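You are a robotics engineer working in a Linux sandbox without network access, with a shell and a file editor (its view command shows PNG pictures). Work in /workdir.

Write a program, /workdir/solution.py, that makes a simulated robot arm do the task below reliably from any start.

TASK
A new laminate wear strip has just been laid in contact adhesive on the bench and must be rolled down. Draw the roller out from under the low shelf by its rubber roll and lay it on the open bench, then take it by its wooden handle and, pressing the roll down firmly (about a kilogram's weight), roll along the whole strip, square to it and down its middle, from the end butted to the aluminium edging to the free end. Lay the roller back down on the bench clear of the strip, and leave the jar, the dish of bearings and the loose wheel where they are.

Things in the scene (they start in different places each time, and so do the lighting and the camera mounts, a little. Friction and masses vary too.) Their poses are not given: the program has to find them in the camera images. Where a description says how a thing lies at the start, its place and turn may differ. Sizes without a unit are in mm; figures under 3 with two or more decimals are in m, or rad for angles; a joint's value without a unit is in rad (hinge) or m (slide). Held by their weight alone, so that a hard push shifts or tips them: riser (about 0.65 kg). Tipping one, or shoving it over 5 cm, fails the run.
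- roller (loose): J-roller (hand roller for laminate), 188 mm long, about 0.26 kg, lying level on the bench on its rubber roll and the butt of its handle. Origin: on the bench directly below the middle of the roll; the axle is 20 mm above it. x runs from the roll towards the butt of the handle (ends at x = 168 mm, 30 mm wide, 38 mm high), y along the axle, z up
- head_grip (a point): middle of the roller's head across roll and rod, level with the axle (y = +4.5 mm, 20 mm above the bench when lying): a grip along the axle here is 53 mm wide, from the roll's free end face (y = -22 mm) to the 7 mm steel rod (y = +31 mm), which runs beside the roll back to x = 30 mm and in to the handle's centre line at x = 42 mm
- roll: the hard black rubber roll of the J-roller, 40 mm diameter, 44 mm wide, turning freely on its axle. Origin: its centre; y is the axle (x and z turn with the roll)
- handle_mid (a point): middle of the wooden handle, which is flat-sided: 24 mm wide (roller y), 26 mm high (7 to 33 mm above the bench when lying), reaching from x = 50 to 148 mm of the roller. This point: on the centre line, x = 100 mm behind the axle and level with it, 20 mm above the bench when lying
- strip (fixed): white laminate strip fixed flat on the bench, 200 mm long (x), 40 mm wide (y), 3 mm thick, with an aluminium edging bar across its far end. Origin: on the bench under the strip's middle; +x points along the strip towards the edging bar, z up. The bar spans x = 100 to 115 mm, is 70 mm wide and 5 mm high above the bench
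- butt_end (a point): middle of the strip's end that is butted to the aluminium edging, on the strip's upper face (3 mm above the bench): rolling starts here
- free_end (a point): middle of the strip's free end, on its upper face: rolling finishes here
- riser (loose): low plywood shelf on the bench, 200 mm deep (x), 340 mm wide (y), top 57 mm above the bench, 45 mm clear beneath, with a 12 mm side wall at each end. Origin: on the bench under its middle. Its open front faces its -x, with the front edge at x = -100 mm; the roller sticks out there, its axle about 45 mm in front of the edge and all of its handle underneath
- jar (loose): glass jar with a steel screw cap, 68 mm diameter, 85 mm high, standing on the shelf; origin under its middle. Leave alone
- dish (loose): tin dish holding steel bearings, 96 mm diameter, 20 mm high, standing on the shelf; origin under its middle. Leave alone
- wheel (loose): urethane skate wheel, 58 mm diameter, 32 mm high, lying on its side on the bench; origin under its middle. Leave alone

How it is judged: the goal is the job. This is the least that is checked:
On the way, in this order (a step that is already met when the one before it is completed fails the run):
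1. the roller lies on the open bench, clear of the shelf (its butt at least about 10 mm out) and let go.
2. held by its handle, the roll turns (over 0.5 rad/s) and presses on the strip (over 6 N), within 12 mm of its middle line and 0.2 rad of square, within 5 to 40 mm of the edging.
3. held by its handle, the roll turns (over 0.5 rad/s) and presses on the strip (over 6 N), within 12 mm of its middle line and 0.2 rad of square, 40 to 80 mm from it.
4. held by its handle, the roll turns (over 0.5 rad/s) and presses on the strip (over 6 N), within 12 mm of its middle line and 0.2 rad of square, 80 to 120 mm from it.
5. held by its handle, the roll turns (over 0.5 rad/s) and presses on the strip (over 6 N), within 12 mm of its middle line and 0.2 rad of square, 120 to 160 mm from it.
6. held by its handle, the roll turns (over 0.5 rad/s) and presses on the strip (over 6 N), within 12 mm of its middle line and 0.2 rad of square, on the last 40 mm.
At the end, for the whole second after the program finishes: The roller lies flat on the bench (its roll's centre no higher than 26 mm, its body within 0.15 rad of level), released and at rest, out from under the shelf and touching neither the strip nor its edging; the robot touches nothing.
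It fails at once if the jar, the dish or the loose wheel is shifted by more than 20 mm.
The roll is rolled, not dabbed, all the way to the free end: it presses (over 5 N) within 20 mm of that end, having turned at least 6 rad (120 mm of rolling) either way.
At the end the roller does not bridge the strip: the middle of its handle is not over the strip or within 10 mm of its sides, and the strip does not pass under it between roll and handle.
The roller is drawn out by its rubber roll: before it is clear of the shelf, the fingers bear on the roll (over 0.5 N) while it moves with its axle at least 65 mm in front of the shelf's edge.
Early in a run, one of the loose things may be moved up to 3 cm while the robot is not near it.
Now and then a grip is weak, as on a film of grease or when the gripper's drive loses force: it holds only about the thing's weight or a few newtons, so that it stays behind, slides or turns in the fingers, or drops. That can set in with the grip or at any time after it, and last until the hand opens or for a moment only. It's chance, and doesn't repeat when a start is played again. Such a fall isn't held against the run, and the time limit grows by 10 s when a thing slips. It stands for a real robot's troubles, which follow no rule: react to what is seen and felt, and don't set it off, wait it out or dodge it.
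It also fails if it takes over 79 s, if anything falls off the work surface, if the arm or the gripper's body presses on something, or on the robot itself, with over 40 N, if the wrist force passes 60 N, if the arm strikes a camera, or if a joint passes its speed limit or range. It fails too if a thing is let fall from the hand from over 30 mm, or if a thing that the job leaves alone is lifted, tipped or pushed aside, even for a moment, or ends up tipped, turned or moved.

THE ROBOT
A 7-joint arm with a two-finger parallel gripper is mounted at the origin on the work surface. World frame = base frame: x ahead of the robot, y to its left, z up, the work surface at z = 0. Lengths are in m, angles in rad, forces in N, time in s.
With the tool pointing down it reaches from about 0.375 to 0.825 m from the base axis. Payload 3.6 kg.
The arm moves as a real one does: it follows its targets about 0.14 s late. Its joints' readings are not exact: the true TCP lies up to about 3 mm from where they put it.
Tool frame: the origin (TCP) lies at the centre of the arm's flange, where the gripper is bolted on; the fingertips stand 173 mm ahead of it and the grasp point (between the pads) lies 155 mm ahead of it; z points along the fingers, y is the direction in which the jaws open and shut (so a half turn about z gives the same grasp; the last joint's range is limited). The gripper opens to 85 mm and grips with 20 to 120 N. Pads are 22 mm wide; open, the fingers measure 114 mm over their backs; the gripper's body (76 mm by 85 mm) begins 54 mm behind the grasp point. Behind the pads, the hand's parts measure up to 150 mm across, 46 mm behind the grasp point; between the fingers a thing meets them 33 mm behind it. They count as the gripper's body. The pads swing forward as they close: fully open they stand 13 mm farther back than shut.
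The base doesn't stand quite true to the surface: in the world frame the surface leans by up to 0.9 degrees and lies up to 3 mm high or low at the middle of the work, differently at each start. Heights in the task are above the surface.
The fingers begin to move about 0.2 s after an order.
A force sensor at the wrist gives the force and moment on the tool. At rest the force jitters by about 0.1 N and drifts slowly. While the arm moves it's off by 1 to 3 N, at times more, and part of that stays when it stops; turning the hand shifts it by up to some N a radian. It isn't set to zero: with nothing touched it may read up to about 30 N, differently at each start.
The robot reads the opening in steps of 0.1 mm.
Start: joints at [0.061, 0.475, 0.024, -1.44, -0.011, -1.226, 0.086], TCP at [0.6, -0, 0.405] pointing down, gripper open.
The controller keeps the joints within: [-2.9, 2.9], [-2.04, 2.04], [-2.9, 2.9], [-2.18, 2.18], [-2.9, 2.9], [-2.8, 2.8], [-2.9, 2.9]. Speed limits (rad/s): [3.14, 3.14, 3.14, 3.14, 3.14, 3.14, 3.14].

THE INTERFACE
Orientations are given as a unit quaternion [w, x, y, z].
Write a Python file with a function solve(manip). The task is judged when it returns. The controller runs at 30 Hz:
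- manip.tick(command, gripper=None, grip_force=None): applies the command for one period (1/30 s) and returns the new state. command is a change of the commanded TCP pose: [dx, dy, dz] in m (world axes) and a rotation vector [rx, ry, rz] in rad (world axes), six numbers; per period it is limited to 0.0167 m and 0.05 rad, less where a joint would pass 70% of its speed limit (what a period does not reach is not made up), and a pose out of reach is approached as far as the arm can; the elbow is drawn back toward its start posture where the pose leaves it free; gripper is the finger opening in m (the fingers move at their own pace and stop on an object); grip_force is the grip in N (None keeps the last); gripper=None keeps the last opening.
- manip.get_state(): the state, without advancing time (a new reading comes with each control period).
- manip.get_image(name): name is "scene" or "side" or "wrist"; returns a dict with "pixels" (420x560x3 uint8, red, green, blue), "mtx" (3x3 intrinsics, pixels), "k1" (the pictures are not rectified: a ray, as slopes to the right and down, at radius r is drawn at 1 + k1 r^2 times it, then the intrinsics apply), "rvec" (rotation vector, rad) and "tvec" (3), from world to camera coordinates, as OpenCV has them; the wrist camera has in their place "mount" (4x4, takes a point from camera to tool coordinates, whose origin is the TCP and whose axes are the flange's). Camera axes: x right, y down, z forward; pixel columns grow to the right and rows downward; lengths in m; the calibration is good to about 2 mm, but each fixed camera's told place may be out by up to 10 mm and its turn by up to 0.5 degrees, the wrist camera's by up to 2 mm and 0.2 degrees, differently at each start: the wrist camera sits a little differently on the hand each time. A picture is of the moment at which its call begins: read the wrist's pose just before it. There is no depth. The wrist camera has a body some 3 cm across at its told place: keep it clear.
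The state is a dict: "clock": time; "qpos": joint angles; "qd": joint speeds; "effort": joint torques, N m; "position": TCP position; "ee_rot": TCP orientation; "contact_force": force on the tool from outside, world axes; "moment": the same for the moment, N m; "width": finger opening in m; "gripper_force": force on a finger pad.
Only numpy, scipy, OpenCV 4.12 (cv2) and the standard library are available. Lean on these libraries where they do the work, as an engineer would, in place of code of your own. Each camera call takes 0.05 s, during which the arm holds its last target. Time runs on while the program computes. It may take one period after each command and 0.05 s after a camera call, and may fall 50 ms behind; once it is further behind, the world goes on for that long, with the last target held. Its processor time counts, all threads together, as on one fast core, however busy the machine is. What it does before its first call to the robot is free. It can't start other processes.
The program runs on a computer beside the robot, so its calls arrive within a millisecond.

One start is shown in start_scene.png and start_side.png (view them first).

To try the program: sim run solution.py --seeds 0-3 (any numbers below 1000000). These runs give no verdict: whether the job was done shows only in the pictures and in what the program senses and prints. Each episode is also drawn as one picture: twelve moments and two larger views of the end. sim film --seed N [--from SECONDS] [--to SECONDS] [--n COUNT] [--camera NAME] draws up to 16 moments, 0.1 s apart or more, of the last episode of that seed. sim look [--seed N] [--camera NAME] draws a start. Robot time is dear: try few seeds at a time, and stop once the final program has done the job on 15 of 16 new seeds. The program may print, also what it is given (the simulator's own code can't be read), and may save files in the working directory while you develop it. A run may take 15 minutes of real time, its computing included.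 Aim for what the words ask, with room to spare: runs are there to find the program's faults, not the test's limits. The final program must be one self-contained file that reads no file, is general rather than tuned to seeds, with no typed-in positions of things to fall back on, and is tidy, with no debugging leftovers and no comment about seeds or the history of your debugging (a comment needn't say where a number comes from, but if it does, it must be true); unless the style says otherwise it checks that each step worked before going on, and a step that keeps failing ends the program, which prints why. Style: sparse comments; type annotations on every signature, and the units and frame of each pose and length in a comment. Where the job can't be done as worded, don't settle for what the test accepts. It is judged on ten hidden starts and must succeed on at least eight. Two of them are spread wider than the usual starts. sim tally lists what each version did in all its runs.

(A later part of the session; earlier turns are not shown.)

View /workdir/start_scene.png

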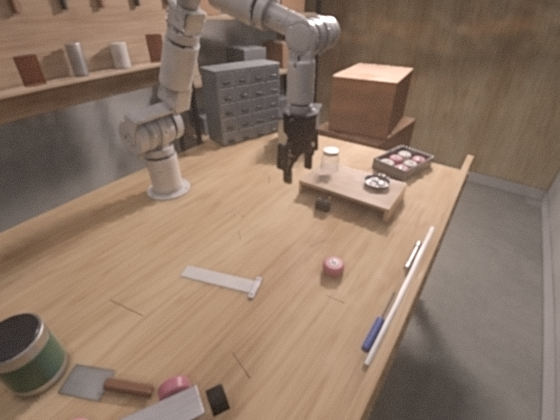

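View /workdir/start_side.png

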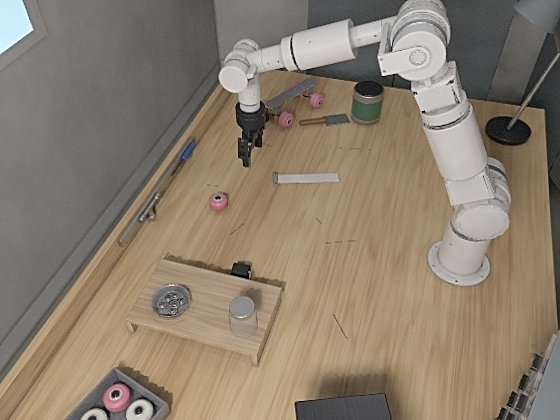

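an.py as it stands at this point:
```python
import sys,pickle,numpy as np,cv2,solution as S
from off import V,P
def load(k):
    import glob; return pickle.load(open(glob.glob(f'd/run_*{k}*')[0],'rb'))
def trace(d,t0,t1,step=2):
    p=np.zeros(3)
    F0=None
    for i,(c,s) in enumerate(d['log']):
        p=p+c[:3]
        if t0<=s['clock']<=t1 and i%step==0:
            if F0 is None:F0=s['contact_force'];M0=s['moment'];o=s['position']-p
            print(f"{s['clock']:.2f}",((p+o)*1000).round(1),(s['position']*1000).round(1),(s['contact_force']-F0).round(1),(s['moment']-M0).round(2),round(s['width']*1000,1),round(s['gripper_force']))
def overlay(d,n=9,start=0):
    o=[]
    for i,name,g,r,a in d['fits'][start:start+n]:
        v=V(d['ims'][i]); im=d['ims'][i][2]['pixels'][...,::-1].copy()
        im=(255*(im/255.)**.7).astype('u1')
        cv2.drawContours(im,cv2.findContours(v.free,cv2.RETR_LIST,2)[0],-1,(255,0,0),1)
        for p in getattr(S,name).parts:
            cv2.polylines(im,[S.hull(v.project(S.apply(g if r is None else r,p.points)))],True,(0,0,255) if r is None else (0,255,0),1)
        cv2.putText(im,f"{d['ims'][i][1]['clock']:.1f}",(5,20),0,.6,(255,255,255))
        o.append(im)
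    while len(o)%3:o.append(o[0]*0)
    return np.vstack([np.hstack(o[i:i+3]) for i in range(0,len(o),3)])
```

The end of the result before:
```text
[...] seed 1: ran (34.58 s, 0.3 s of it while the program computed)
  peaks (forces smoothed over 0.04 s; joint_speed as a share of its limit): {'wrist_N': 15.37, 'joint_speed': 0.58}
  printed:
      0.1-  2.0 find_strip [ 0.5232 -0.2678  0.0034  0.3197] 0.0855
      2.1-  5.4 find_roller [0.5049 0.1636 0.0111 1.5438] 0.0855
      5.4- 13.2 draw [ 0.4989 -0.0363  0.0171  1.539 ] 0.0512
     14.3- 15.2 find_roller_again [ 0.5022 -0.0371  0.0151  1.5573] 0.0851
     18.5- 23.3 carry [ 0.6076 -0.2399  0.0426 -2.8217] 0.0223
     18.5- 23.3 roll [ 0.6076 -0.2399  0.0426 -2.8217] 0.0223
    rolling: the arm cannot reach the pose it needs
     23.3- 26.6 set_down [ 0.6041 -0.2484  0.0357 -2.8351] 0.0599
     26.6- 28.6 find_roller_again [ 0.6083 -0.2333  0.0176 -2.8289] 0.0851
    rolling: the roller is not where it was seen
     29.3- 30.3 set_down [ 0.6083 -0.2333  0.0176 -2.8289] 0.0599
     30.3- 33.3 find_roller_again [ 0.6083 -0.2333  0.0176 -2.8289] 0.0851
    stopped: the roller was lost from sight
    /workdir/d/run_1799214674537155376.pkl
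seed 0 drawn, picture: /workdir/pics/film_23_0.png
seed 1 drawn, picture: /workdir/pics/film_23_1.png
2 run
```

```bash
cd /workdir; python3 -c "
from an import *
a=load('287030');b=load('155376')
cv2.imwrite('m.png',np.vstack([overlay(a,3,5),overlay(b,6,3)]))
trace(a,20.4,28.9,3); print(); trace(b,20,24.3,3);print();trace(b,6,9.6,4)
print([ (round(s['clock'],1),s['qpos'].round(2)) for c,s in b['log'][::45]])"
```

View /workdir/m.png

```text
20.46 [ 586.  -178.8  206.1] [ 586.  -178.8  206.1] [0. 0. 0.] [0. 0. 0.] 22.3 118
20.56 [ 586.  -178.8  206.1] [ 585.5 -180.6  206.1] [ 0.3 -0.1  0. ] [ 0.   -0.01 -0.  ] 22.3 118
20.71 [ 586.5 -176.7  205.9] [ 585.4 -180.7  206.1] [ 0.3  0.2 -0.3] [0.02 0.   0.  ] 22.3 118
20.81 [ 586.1 -176.4  204.7] [ 585.7 -179.3  205.9] [-0.3 -0.1  0.2] [0.01 0.   0.  ] 22.3 118
20.91 [ 585.6 -176.   203.3] [ 586.  -177.2  205.2] [-0.3 -0.1 -0.2] [0.01 0.03 0.  ] 22.3 118
21.01 [ 585.3 -175.8  202.4] [ 586.4 -176.4  204.3] [-0.3  0.3  0.1] [ 0.03 -0.   -0.  ] 22.3 118
21.11 [ 585.3 -175.8  201.7] [ 586.1 -176.9  203.6] [ 0.3 -0.1  0.5] [0.02 0.   0.  ] 22.3 118
21.21 [ 585.3 -175.8  200.7] [ 585.9 -177.2  202.7] [-0.  -0.1  0.4] [ 0.03 -0.    0.  ] 22.3 118
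21.31 [ 585.3 -175.8  199.7] [ 585.4 -177.4  201.5] [-0.4  0.2 -0.1] [ 0.03  0.01 -0.  ] 22.3 118
21.41 [ 585.3 -175.8  198.7] [ 585.1 -177.4  200.3] [-0.2  0.7  0.6] [ 0.02 -0.   -0.  ] 22.3 118
21.51 [ 585.3 -175.8  197.7] [ 584.9 -177.4  199.1] [-0.2  0.5 -0. ] [ 0.02  0.   -0.  ] 22.3 118
21.61 [ 585.3 -175.8  196.7] [ 584.8 -177.4  198.1] [ 0.   0.3 -0.1] [ 0.02  0.   -0.01] 22.3 118
21.71 [ 585.3 -175.8  195.7] [ 584.7 -177.4  197. ] [ 0.   0.1 -0.1] [ 0.02 -0.    0.  ] 22.3 118
21.81 [ 585.3 -175.8  194.7] [ 584.6 -177.4  196. ] [0.2 0.3 0.1] [ 0.02  0.   -0.  ] 22.3 118
21.91 [ 585.3 -175.8  193.7] [ 584.6 -177.3  194.9] [0.2 0.1 0.6] [ 0.02 -0.   -0.  ] 22.3 118
22.01 [ 585.3 -175.8  192.7] [ 584.5 -177.3  193.9] [0.1 0.4 0.4] [ 0.03 -0.   -0.  ] 22.3 118
22.11 [ 585.3 -175.8  191.7] [ 584.4 -177.3  192.8] [0.2 0.  0.2] [0.02 0.   0.  ] 22.3 118
22.21 [ 585.3 -175.8  192.5] [ 584.5 -177.3  192.1] [0.2 0.2 4.7] [ 0.09 -0.1   0.01] 22.3 118
22.31 [ 585.3 -175.8  192.2] [ 584.3 -177.3  192. ] [0.4 0.2 5.1] [ 0.05 -0.2  -0.  ] 22.3 119
22.41 [ 585.3 -175.8  191.9] [ 584.1 -177.2  192.1] [0.4 0.4 5. ] [ 0.06 -0.17 -0.  ] 22.3 118
22.51 [ 585.3 -175.8  191.7] [ 584.1 -177.2  191.9] [-0.2  0.7  7. ] [ 0.11 -0.13  0.  ] 22.3 119
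22.61 [ 585.3 -175.8  191.5] [ 584.4 -177.3  191.9] [-0.5  0.5  7.6] [ 0.1  -0.15  0.01] 22.3 119
22.71 [ 585.3 -175.8  191.3] [ 584.5 -177.4  191.8] [0.2 0.5 8.4] [ 0.09 -0.18  0.01] 22.3 119
22.81 [ 585.3 -175.8  191.3] [ 584.6 -177.4  191.7] [-0.3  0.4  8.9] [ 0.11 -0.19  0.01] 22.3 119
22.91 [ 585.3 -175.8  191.2] [ 584.6 -177.4  191.7] [-0.3  0.7  9.2] [ 0.11 -0.2   0.  ] 22.3 119
23.01 [ 585.3 -175.8  191.2] [ 584.6 -177.4  191.7] [-0.2  0.7  9.5] [ 0.1 -0.2  0. ] 22.3 119
23.11 [ 584.9 -175.6  191.1] [ 584.6 -177.4  191.7] [0.1 0.4 9.5] [ 0.1  -0.23  0.01] 22.3 119
23.21 [ 583.4 -175.1  191.1] [ 584.6 -177.4  191.7] [-0.2  0.5  9.3] [ 0.09 -0.18  0.  ] 22.3 119
23.31 [ 580.7 -174.2  191. ] [ 584.6 -177.4  191.6] [ 0.3  0.2 10. ] [ 0.02 -0.29 -0.  ] 22.3 119
23.41 [ 577.1 -172.9  191.2] [ 583.1 -176.9  190.8] [ 1.1  0.2 18.8] [ 0.03 -0.66  0.01] 22.3 120
23.51 [ 573.3 -171.6  191.7] [ 580.1 -175.8  190.9] [ 1.   0.7 18.2] [ 0.02 -0.65  0.01] 22.3 120
23.61 [ 569.5 -170.3  192.2] [ 576.4 -174.5  191. ] [ 1.2  0.  16.4] [ 0.01 -0.59  0.01] 22.3 120
23.71 [ 565.7 -169.   192.6] [ 572.5 -173.2  191.2] [ 0.3 -0.1 15.6] [ 0.02 -0.53  0.  ] 22.3 120
23.81 [ 561.9 -167.7  192.9] [ 568.6 -171.8  191.3] [ 1.3  0.3 14. ] [ 0.04 -0.5   0.01] 22.3 120
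23.91 [ 558.2 -166.4  193.1] [ 564.8 -170.4  191.4] [ 1.2 -0.2 13.1] [ 0.04 -0.46  0.  ] 22.3 120
24.01 [ 554.4 -165.1  193.3] [ 560.9 -169.1  191.5] [ 0.4  0.2 12.5] [ 0.05 -0.45  0.01] 22.3 120
24.11 [ 550.6 -163.8  193.4] [ 557.1 -167.7  191.6] [ 1.   0.7 12. ] [ 0.06 -0.43  0.  ] 22.3 120
24.21 [ 546.8 -162.5  193.5] [ 553.3 -166.4  191.6] [ 0.8  0.2 11.6] [ 0.06 -0.42  0.01] 22.3 120
24.31 [ 543.  -161.2  193.6] [ 549.5 -165.   191.7] [ 0.8 -0.1 11.2] [ 0.06 -0.41  0.  ] 22.3 120
24.41 [ 539.3 -159.9  193.6] [ 545.7 -163.7  191.8] [ 0.5  0.3 11.1] [ 0.08 -0.4   0.  ] 22.3 120
24.51 [ 535.5 -158.6  193.7] [ 541.9 -162.4  191.8] [ 0.4 -0.1 10.9] [ 0.1  -0.39  0.01] 22.3 120
24.61 [ 531.7 -157.2  193.7] [ 538.1 -161.   191.8] [ 1.2  0.5 10.9] [ 0.1  -0.39  0.01] 22.3 120
24.71 [ 527.9 -155.9  193.7] [ 534.4 -159.7  191.9] [ 0.3  0.2 10.3] [ 0.1  -0.39  0.01] 22.3 120
24.81 [ 524.1 -154.6  193.8] [ 530.6 -158.4  191.9] [ 0.1  0.7 10.3] [ 0.11 -0.39  0.01] 22.3 119
24.91 [ 520.4 -153.3  193.8] [ 526.8 -157.1  191.9] [ 0.4  0.8 10.2] [ 0.11 -0.39  0.01] 22.3 119
25.01 [ 516.6 -152.   193.8] [ 523.  -155.7  191.9] [ 0.4  0.  10.3] [ 0.11 -0.4   0.01] 22.3 119
25.11 [ 512.8 -150.7  193.8] [ 519.3 -154.4  192. ] [0.8 0.6 9.7] [ 0.13 -0.4   0.  ] 22.3 119
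25.21 [ 509.  -149.4  193.8] [ 515.5 -153.1  192. ] [ 1.   0.4 10.7] [ 0.15 -0.4   0.01] 22.3 119
25.31 [ 505.2 -148.1  193.8] [ 511.7 -151.8  192. ] [ 0.8  0.5 10.7] [ 0.16 -0.4   0.01] 22.3 119
25.41 [ 501.5 -146.8  193.8] [ 508.  -150.4  192. ] [ 0.8  1.2 10.1] [ 0.15 -0.41  0.01] 22.3 119
25.51 [ 497.7 -145.5  193.8] [ 504.2 -149.1  192. ] [ 1.1  0.2 10.3] [ 0.16 -0.4   0.01] 22.3 119
25.61 [ 493.9 -144.2  193.8] [ 500.4 -147.8  192.1] [ 1.2  0.4 10. ] [ 0.17 -0.42  0.01] 22.3 119
25.71 [ 490.1 -142.9  193.8] [ 496.7 -146.5  192.1] [ 0.3  0.8 10.3] [ 0.19 -0.41  0.01] 22.3 119
25.81 [ 486.3 -141.6  193.8] [ 492.9 -145.1  192.1] [ 0.8  0.7 10.3] [ 0.19 -0.42  0.02] 22.3 119
25.91 [ 482.6 -140.2  193.8] [ 489.1 -143.8  192.1] [ 0.9  0.9 10.3] [ 0.2  -0.42  0.01] 22.3 119
26.01 [ 478.8 -138.9  193.8] [ 485.4 -142.5  192.1] [ 0.6  0.7 10.4] [ 0.21 -0.42  0.02] 22.3 119
26.11 [ 475.  -137.6  193.9] [ 481.6 -141.2  192.2] [ 1.4  0.5 10.5] [ 0.22 -0.42  0.01] 22.3 119
26.21 [ 471.2 -136.3  193.8] [ 477.8 -139.8  192.2] [0.8 0.6 9.6] [ 0.22 -0.42  0.01] 22.3 119
26.31 [ 467.4 -135.   193.8] [ 474.1 -138.5  192.2] [1.1 0.9 9.7] [ 0.23 -0.43  0.02] 22.3 119
26.41 [ 463.7 -133.7  193.8] [ 470.3 -137.2  192.2] [ 1.1  0.7 10.1] [ 0.24 -0.43  0.02] 22.3 119
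26.51 [ 459.9 -132.4  193.8] [ 466.5 -135.9  192.2] [ 1.1  1.3 10.3] [ 0.25 -0.44  0.02] 22.3 119
26.61 [ 456.1 -131.1  193.8] [ 462.8 -134.6  192.2] [ 1.   1.2 10.6] [ 0.26 -0.44  0.02] 22.3 119
26.71 [ 452.3 -129.8  193.8] [ 459.  -133.2  192.3] [0.9 1.2 9.9] [ 0.28 -0.44  0.02] 22.3 119
26.81 [ 448.5 -128.5  193.8] [ 455.2 -131.9  192.3] [ 0.8  1.  10. ] [ 0.29 -0.45  0.02] 22.3 119
26.91 [ 444.8 -127.2  193.8] [ 451.5 -130.6  192.3] [0.9 1.8 9.9] [ 0.3  -0.46  0.02] 22.3 119
27.01 [ 441.  -125.9  193.8] [ 447.7 -129.3  192.3] [ 1.   1.  10.5] [ 0.31 -0.46  0.02] 22.3 119
27.11 [ 437.2 -124.6  193.9] [ 443.9 -127.9  192.3] [ 1.8  1.8 10. ] [ 0.32 -0.47  0.02] 22.3 119
27.21 [ 433.4 -123.3  193.9] [ 440.2 -126.6  192.4] [ 0.7  1.4 10.2] [ 0.33 -0.47  0.02] 22.3 119
27.31 [ 429.6 -121.9  193.8] [ 436.4 -125.3  192.4] [1.5 1.6 9.5] [ 0.33 -0.47  0.02] 22.3 119
27.41 [ 425.9 -120.6  193.8] [ 432.6 -124.   192.4] [ 1.1  1.4 10.5] [ 0.36 -0.48  0.02] 22.3 119
27.51 [ 422.1 -119.3  193.9] [ 428.9 -122.7  192.4] [ 1.8  2.2 10.9] [ 0.37 -0.48  0.02] 22.3 119
27.61 [ 418.3 -118.   193.9] [ 425.1 -121.3  192.4] [ 1.2  1.9 10.5] [ 0.38 -0.49  0.03] 22.3 119
27.71 [ 414.5 -116.7  193.9] [ 421.3 -120.   192.5] [ 0.9  2.  10.5] [ 0.38 -0.49  0.03] 22.3 119
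27.81 [ 411.3 -115.6  193.9] [ 417.6 -118.7  192.5] [ 1.5  2.1 10.5] [ 0.41 -0.48  0.03] 22.3 119
27.91 [ 409.2 -114.9  193.9] [ 414.2 -117.5  192.5] [ 1.5  1.5 10. ] [ 0.42 -0.47  0.04] 22.3 119
28.01 [ 407.8 -114.4  193.9] [ 411.8 -116.7  192.5] [ 1.1  1.8 10. ] [ 0.42 -0.46  0.03] 22.3 119
28.11 [ 406.9 -114.1  193.9] [ 410.1 -116.1  192.5] [ 1.1  2.  10. ] [ 0.43 -0.47  0.04] 22.3 119
28.21 [ 406.6 -114.   193.9] [ 409.  -115.7  192.5] [ 1.1  2.4 10. ] [ 0.44 -0.47  0.04] 22.3 119
28.31 [ 406.6 -114.   193.9] [ 408.5 -115.5  192.5] [ 1.  2. 10.] [ 0.44 -0.46  0.03] 22.3 119
28.46 [ 406.6 -114.   194.2] [ 408.4 -115.5  192.6] [1.  2.3 9.5] [ 0.44 -0.45  0.03] 22.3 119
28.56 [ 406.6 -114.   197.9] [ 408.3 -115.4  192.8] [0.8 1.8 6.8] [ 0.42 -0.37  0.03] 22.3 119
28.66 [ 406.6 -114.   204. ] [ 407.3 -115.6  195. ] [ 0.3 -0.2  0.1] [ 0.01 -0.01  0.  ] 22.3 118
28.76 [ 406.6 -114.   208.8] [ 406.  -115.6  200.4] [-0.1  0.2  0.4] [ 0.03 -0.01 -0.  ] 22.3 118
28.86 [ 406.7 -113.8  209.9] [ 404.8 -115.4  205.5] [-0.6  0.3  0.6] [0.02 0.05 0.  ] 22.3 118

20.07 [515.9 -64.  203.2] [515.9 -64.  203.2] [0. 0. 0.] [0. 0. 0.] 22.3 118
20.17 [520.3 -81.7 204.6] [519.5 -80.9 204.9] [ 1.5  0.8 -0.2] [-0.01  0.01 -0.02] 22.3 118
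20.27 [525.4 -99.6 205.9] [523.7 -98.5 206.4] [ 3.4  1.6 -1.1] [-0.01 -0.01 -0.02] 22.3 118
20.37 [ 531.1 -117.3  207.2] [ 528.5 -116.3  207.8] [ 2.5 -0.3 -0.4] [-0.01 -0.03 -0.04] 22.3 118
20.47 [ 537.1 -134.5  208.4] [ 533.9 -134.4  209.1] [ 3.3  0.2 -2.1] [-0.01 -0.05 -0.05] 22.3 118
20.57 [ 543.5 -150.8  209.5] [ 539.4 -152.8  210.3] [ 2.8 -0.1 -1.2] [-0.   -0.06 -0.06] 22.3 118
20.67 [ 549.9 -166.   210.4] [ 544.9 -171.5  211.5] [ 2.6  0.7 -0.8] [-0.   -0.08 -0.06] 22.3 118
20.77 [ 556.1 -179.8  211.3] [ 549.9 -189.7  212.6] [ 3.  -1.2 -1.2] [-0.19 -0.01 -0.04] 22.3 118
20.87 [ 562.  -191.9  211.9] [ 556.  -203.8  213.4] [ 3.4 -0.3 -1.4] [ 0.01 -0.1  -0.08] 22.3 118
20.97 [ 567.3 -202.3  212.5] [ 561.9 -216.4  214.2] [ 4.   0.5 -1.4] [-0.01 -0.11 -0.07] 22.3 118
21.07 [ 571.9 -210.8  212.9] [ 567.2 -227.5  214.8] [ 4.1  0.7 -0.9] [-0.01 -0.12 -0.08] 22.3 118
21.17 [ 575.5 -217.4  213.2] [ 571.8 -236.6  215.3] [ 4.4  1.2 -1.9] [ 0.   -0.12 -0.07] 22.3 118
21.27 [ 578.  -221.8  213.5] [ 575.8 -243.5  215.7] [ 4.8  1.6 -1.8] [-0.01 -0.12 -0.06] 22.3 118
21.37 [ 579.4 -224.3  213.6] [ 579.1 -247.8  215.9] [ 5.   1.2 -1.3] [ 0.02 -0.15 -0.08] 22.3 118
21.47 [ 579.7 -224.7  213.5] [ 580.7 -251.3  215.8] [ 4.8  1.3 -1.2] [ 0.02 -0.15 -0.07] 22.3 118
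21.57 [ 579.7 -224.7  211.8] [ 581.5 -252.4  214.9] [ 4.6  0.9 -1.1] [-0.01 -0.14 -0.07] 22.3 118
21.67 [ 579.7 -224.7  209.2] [ 582.4 -250.3  212.8] [ 4.3  1.5 -0.7] [ 0.01 -0.1  -0.08] 22.3 118
21.77 [ 579.7 -224.7  207.1] [ 583.9 -247.2  209.7] [ 4.9  1.5 -1.2] [ 0.03 -0.16 -0.08] 22.3 118
21.87 [ 579.7 -224.7  206.6] [ 584.7 -245.2  207.2] [ 4.5  1.4 -1.1] [ 0.05 -0.13 -0.08] 22.3 118
21.97 [ 579.7 -224.7  206.6] [ 585.2 -243.9  206.1] [ 4.5  1.8 -1.6] [ 0.04 -0.14 -0.08] 22.3 118
22.07 [ 579.7 -224.7  206.6] [ 585.2 -243.9  205.8] [ 5.4  2.  -1.4] [ 0.06 -0.16 -0.09] 22.3 118
22.17 [ 578.5 -227.5  206.5] [ 584.4 -245.8  205.8] [ 4.9  2.  -1.3] [ 0.03 -0.13 -0.08] 22.3 118
22.27 [ 578.5 -227.5  206.5] [ 583.5 -248.   205.7] [ 5.4  1.8 -1.4] [ 0.04 -0.14 -0.08] 22.3 118
22.37 [ 578.5 -227.5  206.5] [ 582.4 -250.6  205.7] [ 4.5  1.9 -1.3] [ 0.03 -0.14 -0.08] 22.3 118
22.47 [ 578.5 -227.5  206.5] [ 581.3 -253.2  205.7] [ 4.7  1.6 -1. ] [ 0.04 -0.14 -0.08] 22.3 118
22.57 [ 580.8 -222.3  206.6] [ 580.5 -254.4  205.8] [ 4.2  1.1 -1.3] [-0.05 -0.09 -0.06] 22.3 118
22.67 [ 580.8 -222.3  206.6] [ 583.1 -248.9  205.7] [ 4.3 -0.1 -0.8] [-0.06 -0.08 -0.07] 22.3 118
22.77 [ 580.8 -222.3  206.6] [ 586.1 -242.1  205.6] [ 4.7  1.7 -0.7] [ 0.04 -0.14 -0.08] 22.3 118
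22.87 [ 579.6 -225.   206.6] [ 586.7 -240.7  205.6] [ 5.   1.7 -1.2] [ 0.04 -0.14 -0.09] 22.3 118
22.97 [ 577.3 -230.3  206.7] [ 585.2 -244.1  205.7] [ 5.1  2.5 -1. ] [ 0.07 -0.15 -0.08] 22.3 118
23.07 [ 577.3 -230.3  206.7] [ 582.9 -249.4  205.8] [ 4.8  2.1 -1.5] [ 0.03 -0.13 -0.08] 22.3 118
23.17 [ 577.3 -230.3  206.7] [ 580.6 -254.7  205.9] [ 5.2  1.4 -1.4] [ 0.04 -0.13 -0.08] 22.3 118
23.27 [ 578.8 -227.1  206.7] [ 579.  -257.9  206. ] [ 4.1  0.6 -1.2] [-0.08 -0.06 -0.06] 22.3 118
23.37 [ 581.7 -220.5  206.5] [ 581.  -253.8  205.8] [ 4.   0.5 -1.3] [-0.03 -0.1  -0.08] 22.3 118
23.47 [ 580.4 -220.9  206.2] [ 584.4 -246.1  205.6] [ 4.9  1.5 -1.2] [ 0.05 -0.14 -0.09] 22.3 118
23.57 [ 576.9 -222.1  205.1] [ 587.8 -239.7  205.1] [ 6.3  5.1 -0.8] [ 0.34 -0.33 -0.14] 22.3 118
23.67 [ 571.5 -223.8  203.5] [ 584.3 -241.1  202. ] [ 3.9  1.4 -1.4] [ 0.02 -0.08 -0.08] 22.3 118
23.77 [ 564.8 -225.9  201.5] [ 579.4 -242.8  200.3] [ 5.2  1.7 -1.1] [ 0.03 -0.08 -0.09] 22.3 118
23.87 [ 557.7 -228.2  199.4] [ 573.2 -245.   198.6] [ 4.4  2.1 -1.2] [ 0.02 -0.04 -0.09] 22.3 118
23.97 [ 551.  -230.4  197.4] [ 565.9 -248.1  196.8] [ 5.   2.5 -0.6] [-0.    0.02 -0.09] 22.3 118
24.07 [ 545.6 -232.1  195.8] [ 558.7 -251.5  194.9] [ 4.2  1.9 -1.2] [-0.    0.07 -0.1 ] 22.3 118
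24.17 [ 542.1 -233.2  194.7] [ 552.  -255.4  193.3] [ 4.1  2.1 -0.6] [ 0.01  0.1  -0.1 ] 22.3 118
24.27 [ 540.8 -233.6  194.4] [ 546.5 -259.4  192.3] [ 4.   0.3 -0.6] [-0.13  0.19 -0.1 ] 22.3 118

6.12 [499.2  89.8 238.7] [499.2  89.8 238.7] [0. 0. 0.] [0. 0. 0.] 85.5 0
6.25 [499.2  89.8 238.7] [497.8  96.  236. ] [-0.2  0.9  0.7] [ 0.06  0.   -0.  ] 85.5 0
6.38 [499.9  89.5 236.4] [497.5  97.8 233.8] [-0.5  0.5 -0. ] [0.05 0.   0.  ] 85.5 0
6.52 [499.9  89.5 236.4] [498.2  96.5 232.3] [0.  0.2 0.4] [ 0.06 -0.02  0.  ] 85.5 0
6.70 [499.9  89.6 236.1] [498.4  95.4 231.9] [-0.2  0.2  0.5] [ 0.05 -0.01  0.01] 85.5 0
6.83 [500.   92.5 228.1] [498.5  95.5 230.4] [-0.2  0.5  0.1] [ 0.06 -0.01  0.  ] 85.5 0
6.97 [500.2  96.5 217.1] [498.7  97.8 222.6] [-0.6  0.7  1.2] [ 0.06 -0.01  0.  ] 85.0 0
7.10 [500.2  97.8 213.6] [498.7 100.7 213. ] [-0.4  0.6  0.1] [ 0.05 -0.   -0.  ] 85.0 0
7.23 [500.2  99.2 209. ] [498.8 102.5 208.9] [-0.1  0.   0.2] [ 0.06 -0.01  0.  ] 85.0 0
7.37 [500.3 102.1 199.5] [498.8 104.7 203.6] [-0.6  0.1  1.1] [ 0.06 -0.01  0.01] 85.0 0
7.50 [500.4 105.7 188. ] [498.9 107.8 194.3] [-0.1  0.2  1.2] [ 0.06 -0.01  0.  ] 85.0 0
7.63 [500.5 108.9 177.7] [498.9 111.2 183.1] [-0.3  0.4  0.3] [ 0.06 -0.01  0.01] 85.0 0
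7.77 [500.6 110.8 171.6] [498.9 114.3 173.3] [-0.  -0.   0.8] [ 0.05 -0.01  0.01] 85.0 0
7.90 [500.6 111.  170.8] [498.9 116.4 167.7] [-0.2  0.4  0.2] [ 0.06 -0.    0.01] 85.0 0
8.03 [500.6 111.  170.8] [498.9 116.9 166.4] [0.  0.2 0.4] [ 0.06 -0.01  0.01] 85.0 0
8.27 [500.6 111.  170.8] [499.  116.6 166.1] [-0.1  0.3  0.2] [ 0.06 -0.01  0.01] 85.0 0
8.40 [500.6 111.  170.8] [499.  116.5 166.1] [0.1 0.3 0.6] [ 0.05 -0.01  0.  ] 85.0 0
8.53 [500.6 111.  170.8] [499.  116.4 165.9] [-0.1  0.3  0.7] [ 0.05 -0.01  0.01] 72.8 0
8.67 [500.6 111.  170.8] [498.9 116.4 165.8] [ 0.7 -0.   2.6] [0.11 0.28 0.1 ] 53.6 2
8.80 [500.6 111.  170.8] [499.  116.1 166.1] [-0.   0.4 13.6] [ 0.71 -0.05 -0.  ] 51.3 52
8.93 [500.6 111.  171.6] [499.1 116.1 166. ] [-0.1  0.  15.4] [ 0.73 -0.05 -0.01] 51.3 52
9.07 [500.6 111.  173.1] [499.1 116.1 166.1] [ 0.1  0.8 12.3] [ 0.67 -0.07 -0.01] 51.3 52
9.20 [500.6 111.  173.8] [499.1 116.3 166.3] [0.1 0.6 4. ] [ 0.24 -0.    0.01] 51.3 51
9.33 [500.6 109.7 173.9] [498.9 116.3 166.6] [ 0.2  0.9 -1.7] [-0.04 -0.02 -0.01] 51.2 52
9.47 [500.5 105.9 174.2] [498.8 114.8 167.7] [-0.1  1.  -1.8] [-0.04  0.01  0.01] 51.2 52
9.60 [500.3  99.6 174.7] [498.8 110.8 168.8] [-0.2  1.3 -1.5] [-0.07  0.01  0.  ] 51.2 52
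[(0.2, array([ 0.06,  0.48,  0.03, -1.44, -0.01, -1.23,  0.09])), (1.7, array([-0.4 ,  0.49,  0.03, -1.47, -0.01, -1.17, -0.72])), (3.4, array([ 0.13,  0.4 , -0.16, -1.68,  0.07, -1.07,  0.63])), (4.9, array([ 0.52,  0.42, -0.2 , -1.68,  0.09, -1.05,  1.81])), (6.5, array([ 0.18,  0.52,  0.01, -1.86,  0.44, -0.75,  1.47])), (8.1, array([ 0.18,  0.63,  0.07, -1.89,  0.45, -0.6 ,  1.46])), (9.7, array([ 0.15,  0.62,  0.09, -1.9 ,  0.43, -0.6 ,  1.46])), (11.2, array([-0.15,  0.61,  0.09, -1.91,  0.4 , -0.68,  1.2 ])), (12.7, array([-0.23,  0.62,  0.09, -1.89,  0.38, -0.71,  1.15])), (14.2, array([-0.24,  0.59,  0.09, -1.88,  0.37, -0.76,  1.15])), (15.7, array([ 0.21,  0.5 , -0.07, -1.87,  0.05, -0.78,  1.69])), (17.3, array([ 0.2 ,  0.63, -0.06, -1.92,  0.07, -0.6 ,  1.68])), (18.8, array([ 0.2 ,  0.62, -0.07, -1.92,  0.07, -0.61,  1.67])), (20.3, array([-0.22,  0.6 ,  0.17, -1.83, -0.11, -0.86,  0.65])), (21.8, array([-0.44,  0.76,  0.23, -1.52, -0.33, -1.12, -0.39])), (23.3, array([-0.38,  0.78,  0.11, -1.49, -0.25, -1.1 , -0.46])), (24.8, array([-0.43,  0.7 ,  0.1 , -1.67, -0.09, -0.77, -0.62])), (26.3, array([-0.4 ,  0.72,  0.05, -1.66, -0.05, -0.75, -0.65])), (27.8, array([-0.41,  0.58,  0.03, -1.58, -0.02, -0.97, -0.67])), (29.4, array([-0.37,  0.63,  0.02, -1.62, -0.01, -0.89, -0.66])), (30.9, array([-0.37,  0.58,  0.01, -1.58, -0.01, -0.98, -0.67])), (32.4, array([-0.33,  0.59,  0.07, -1.21, -0.04, -1.35, -0.57]))]
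```

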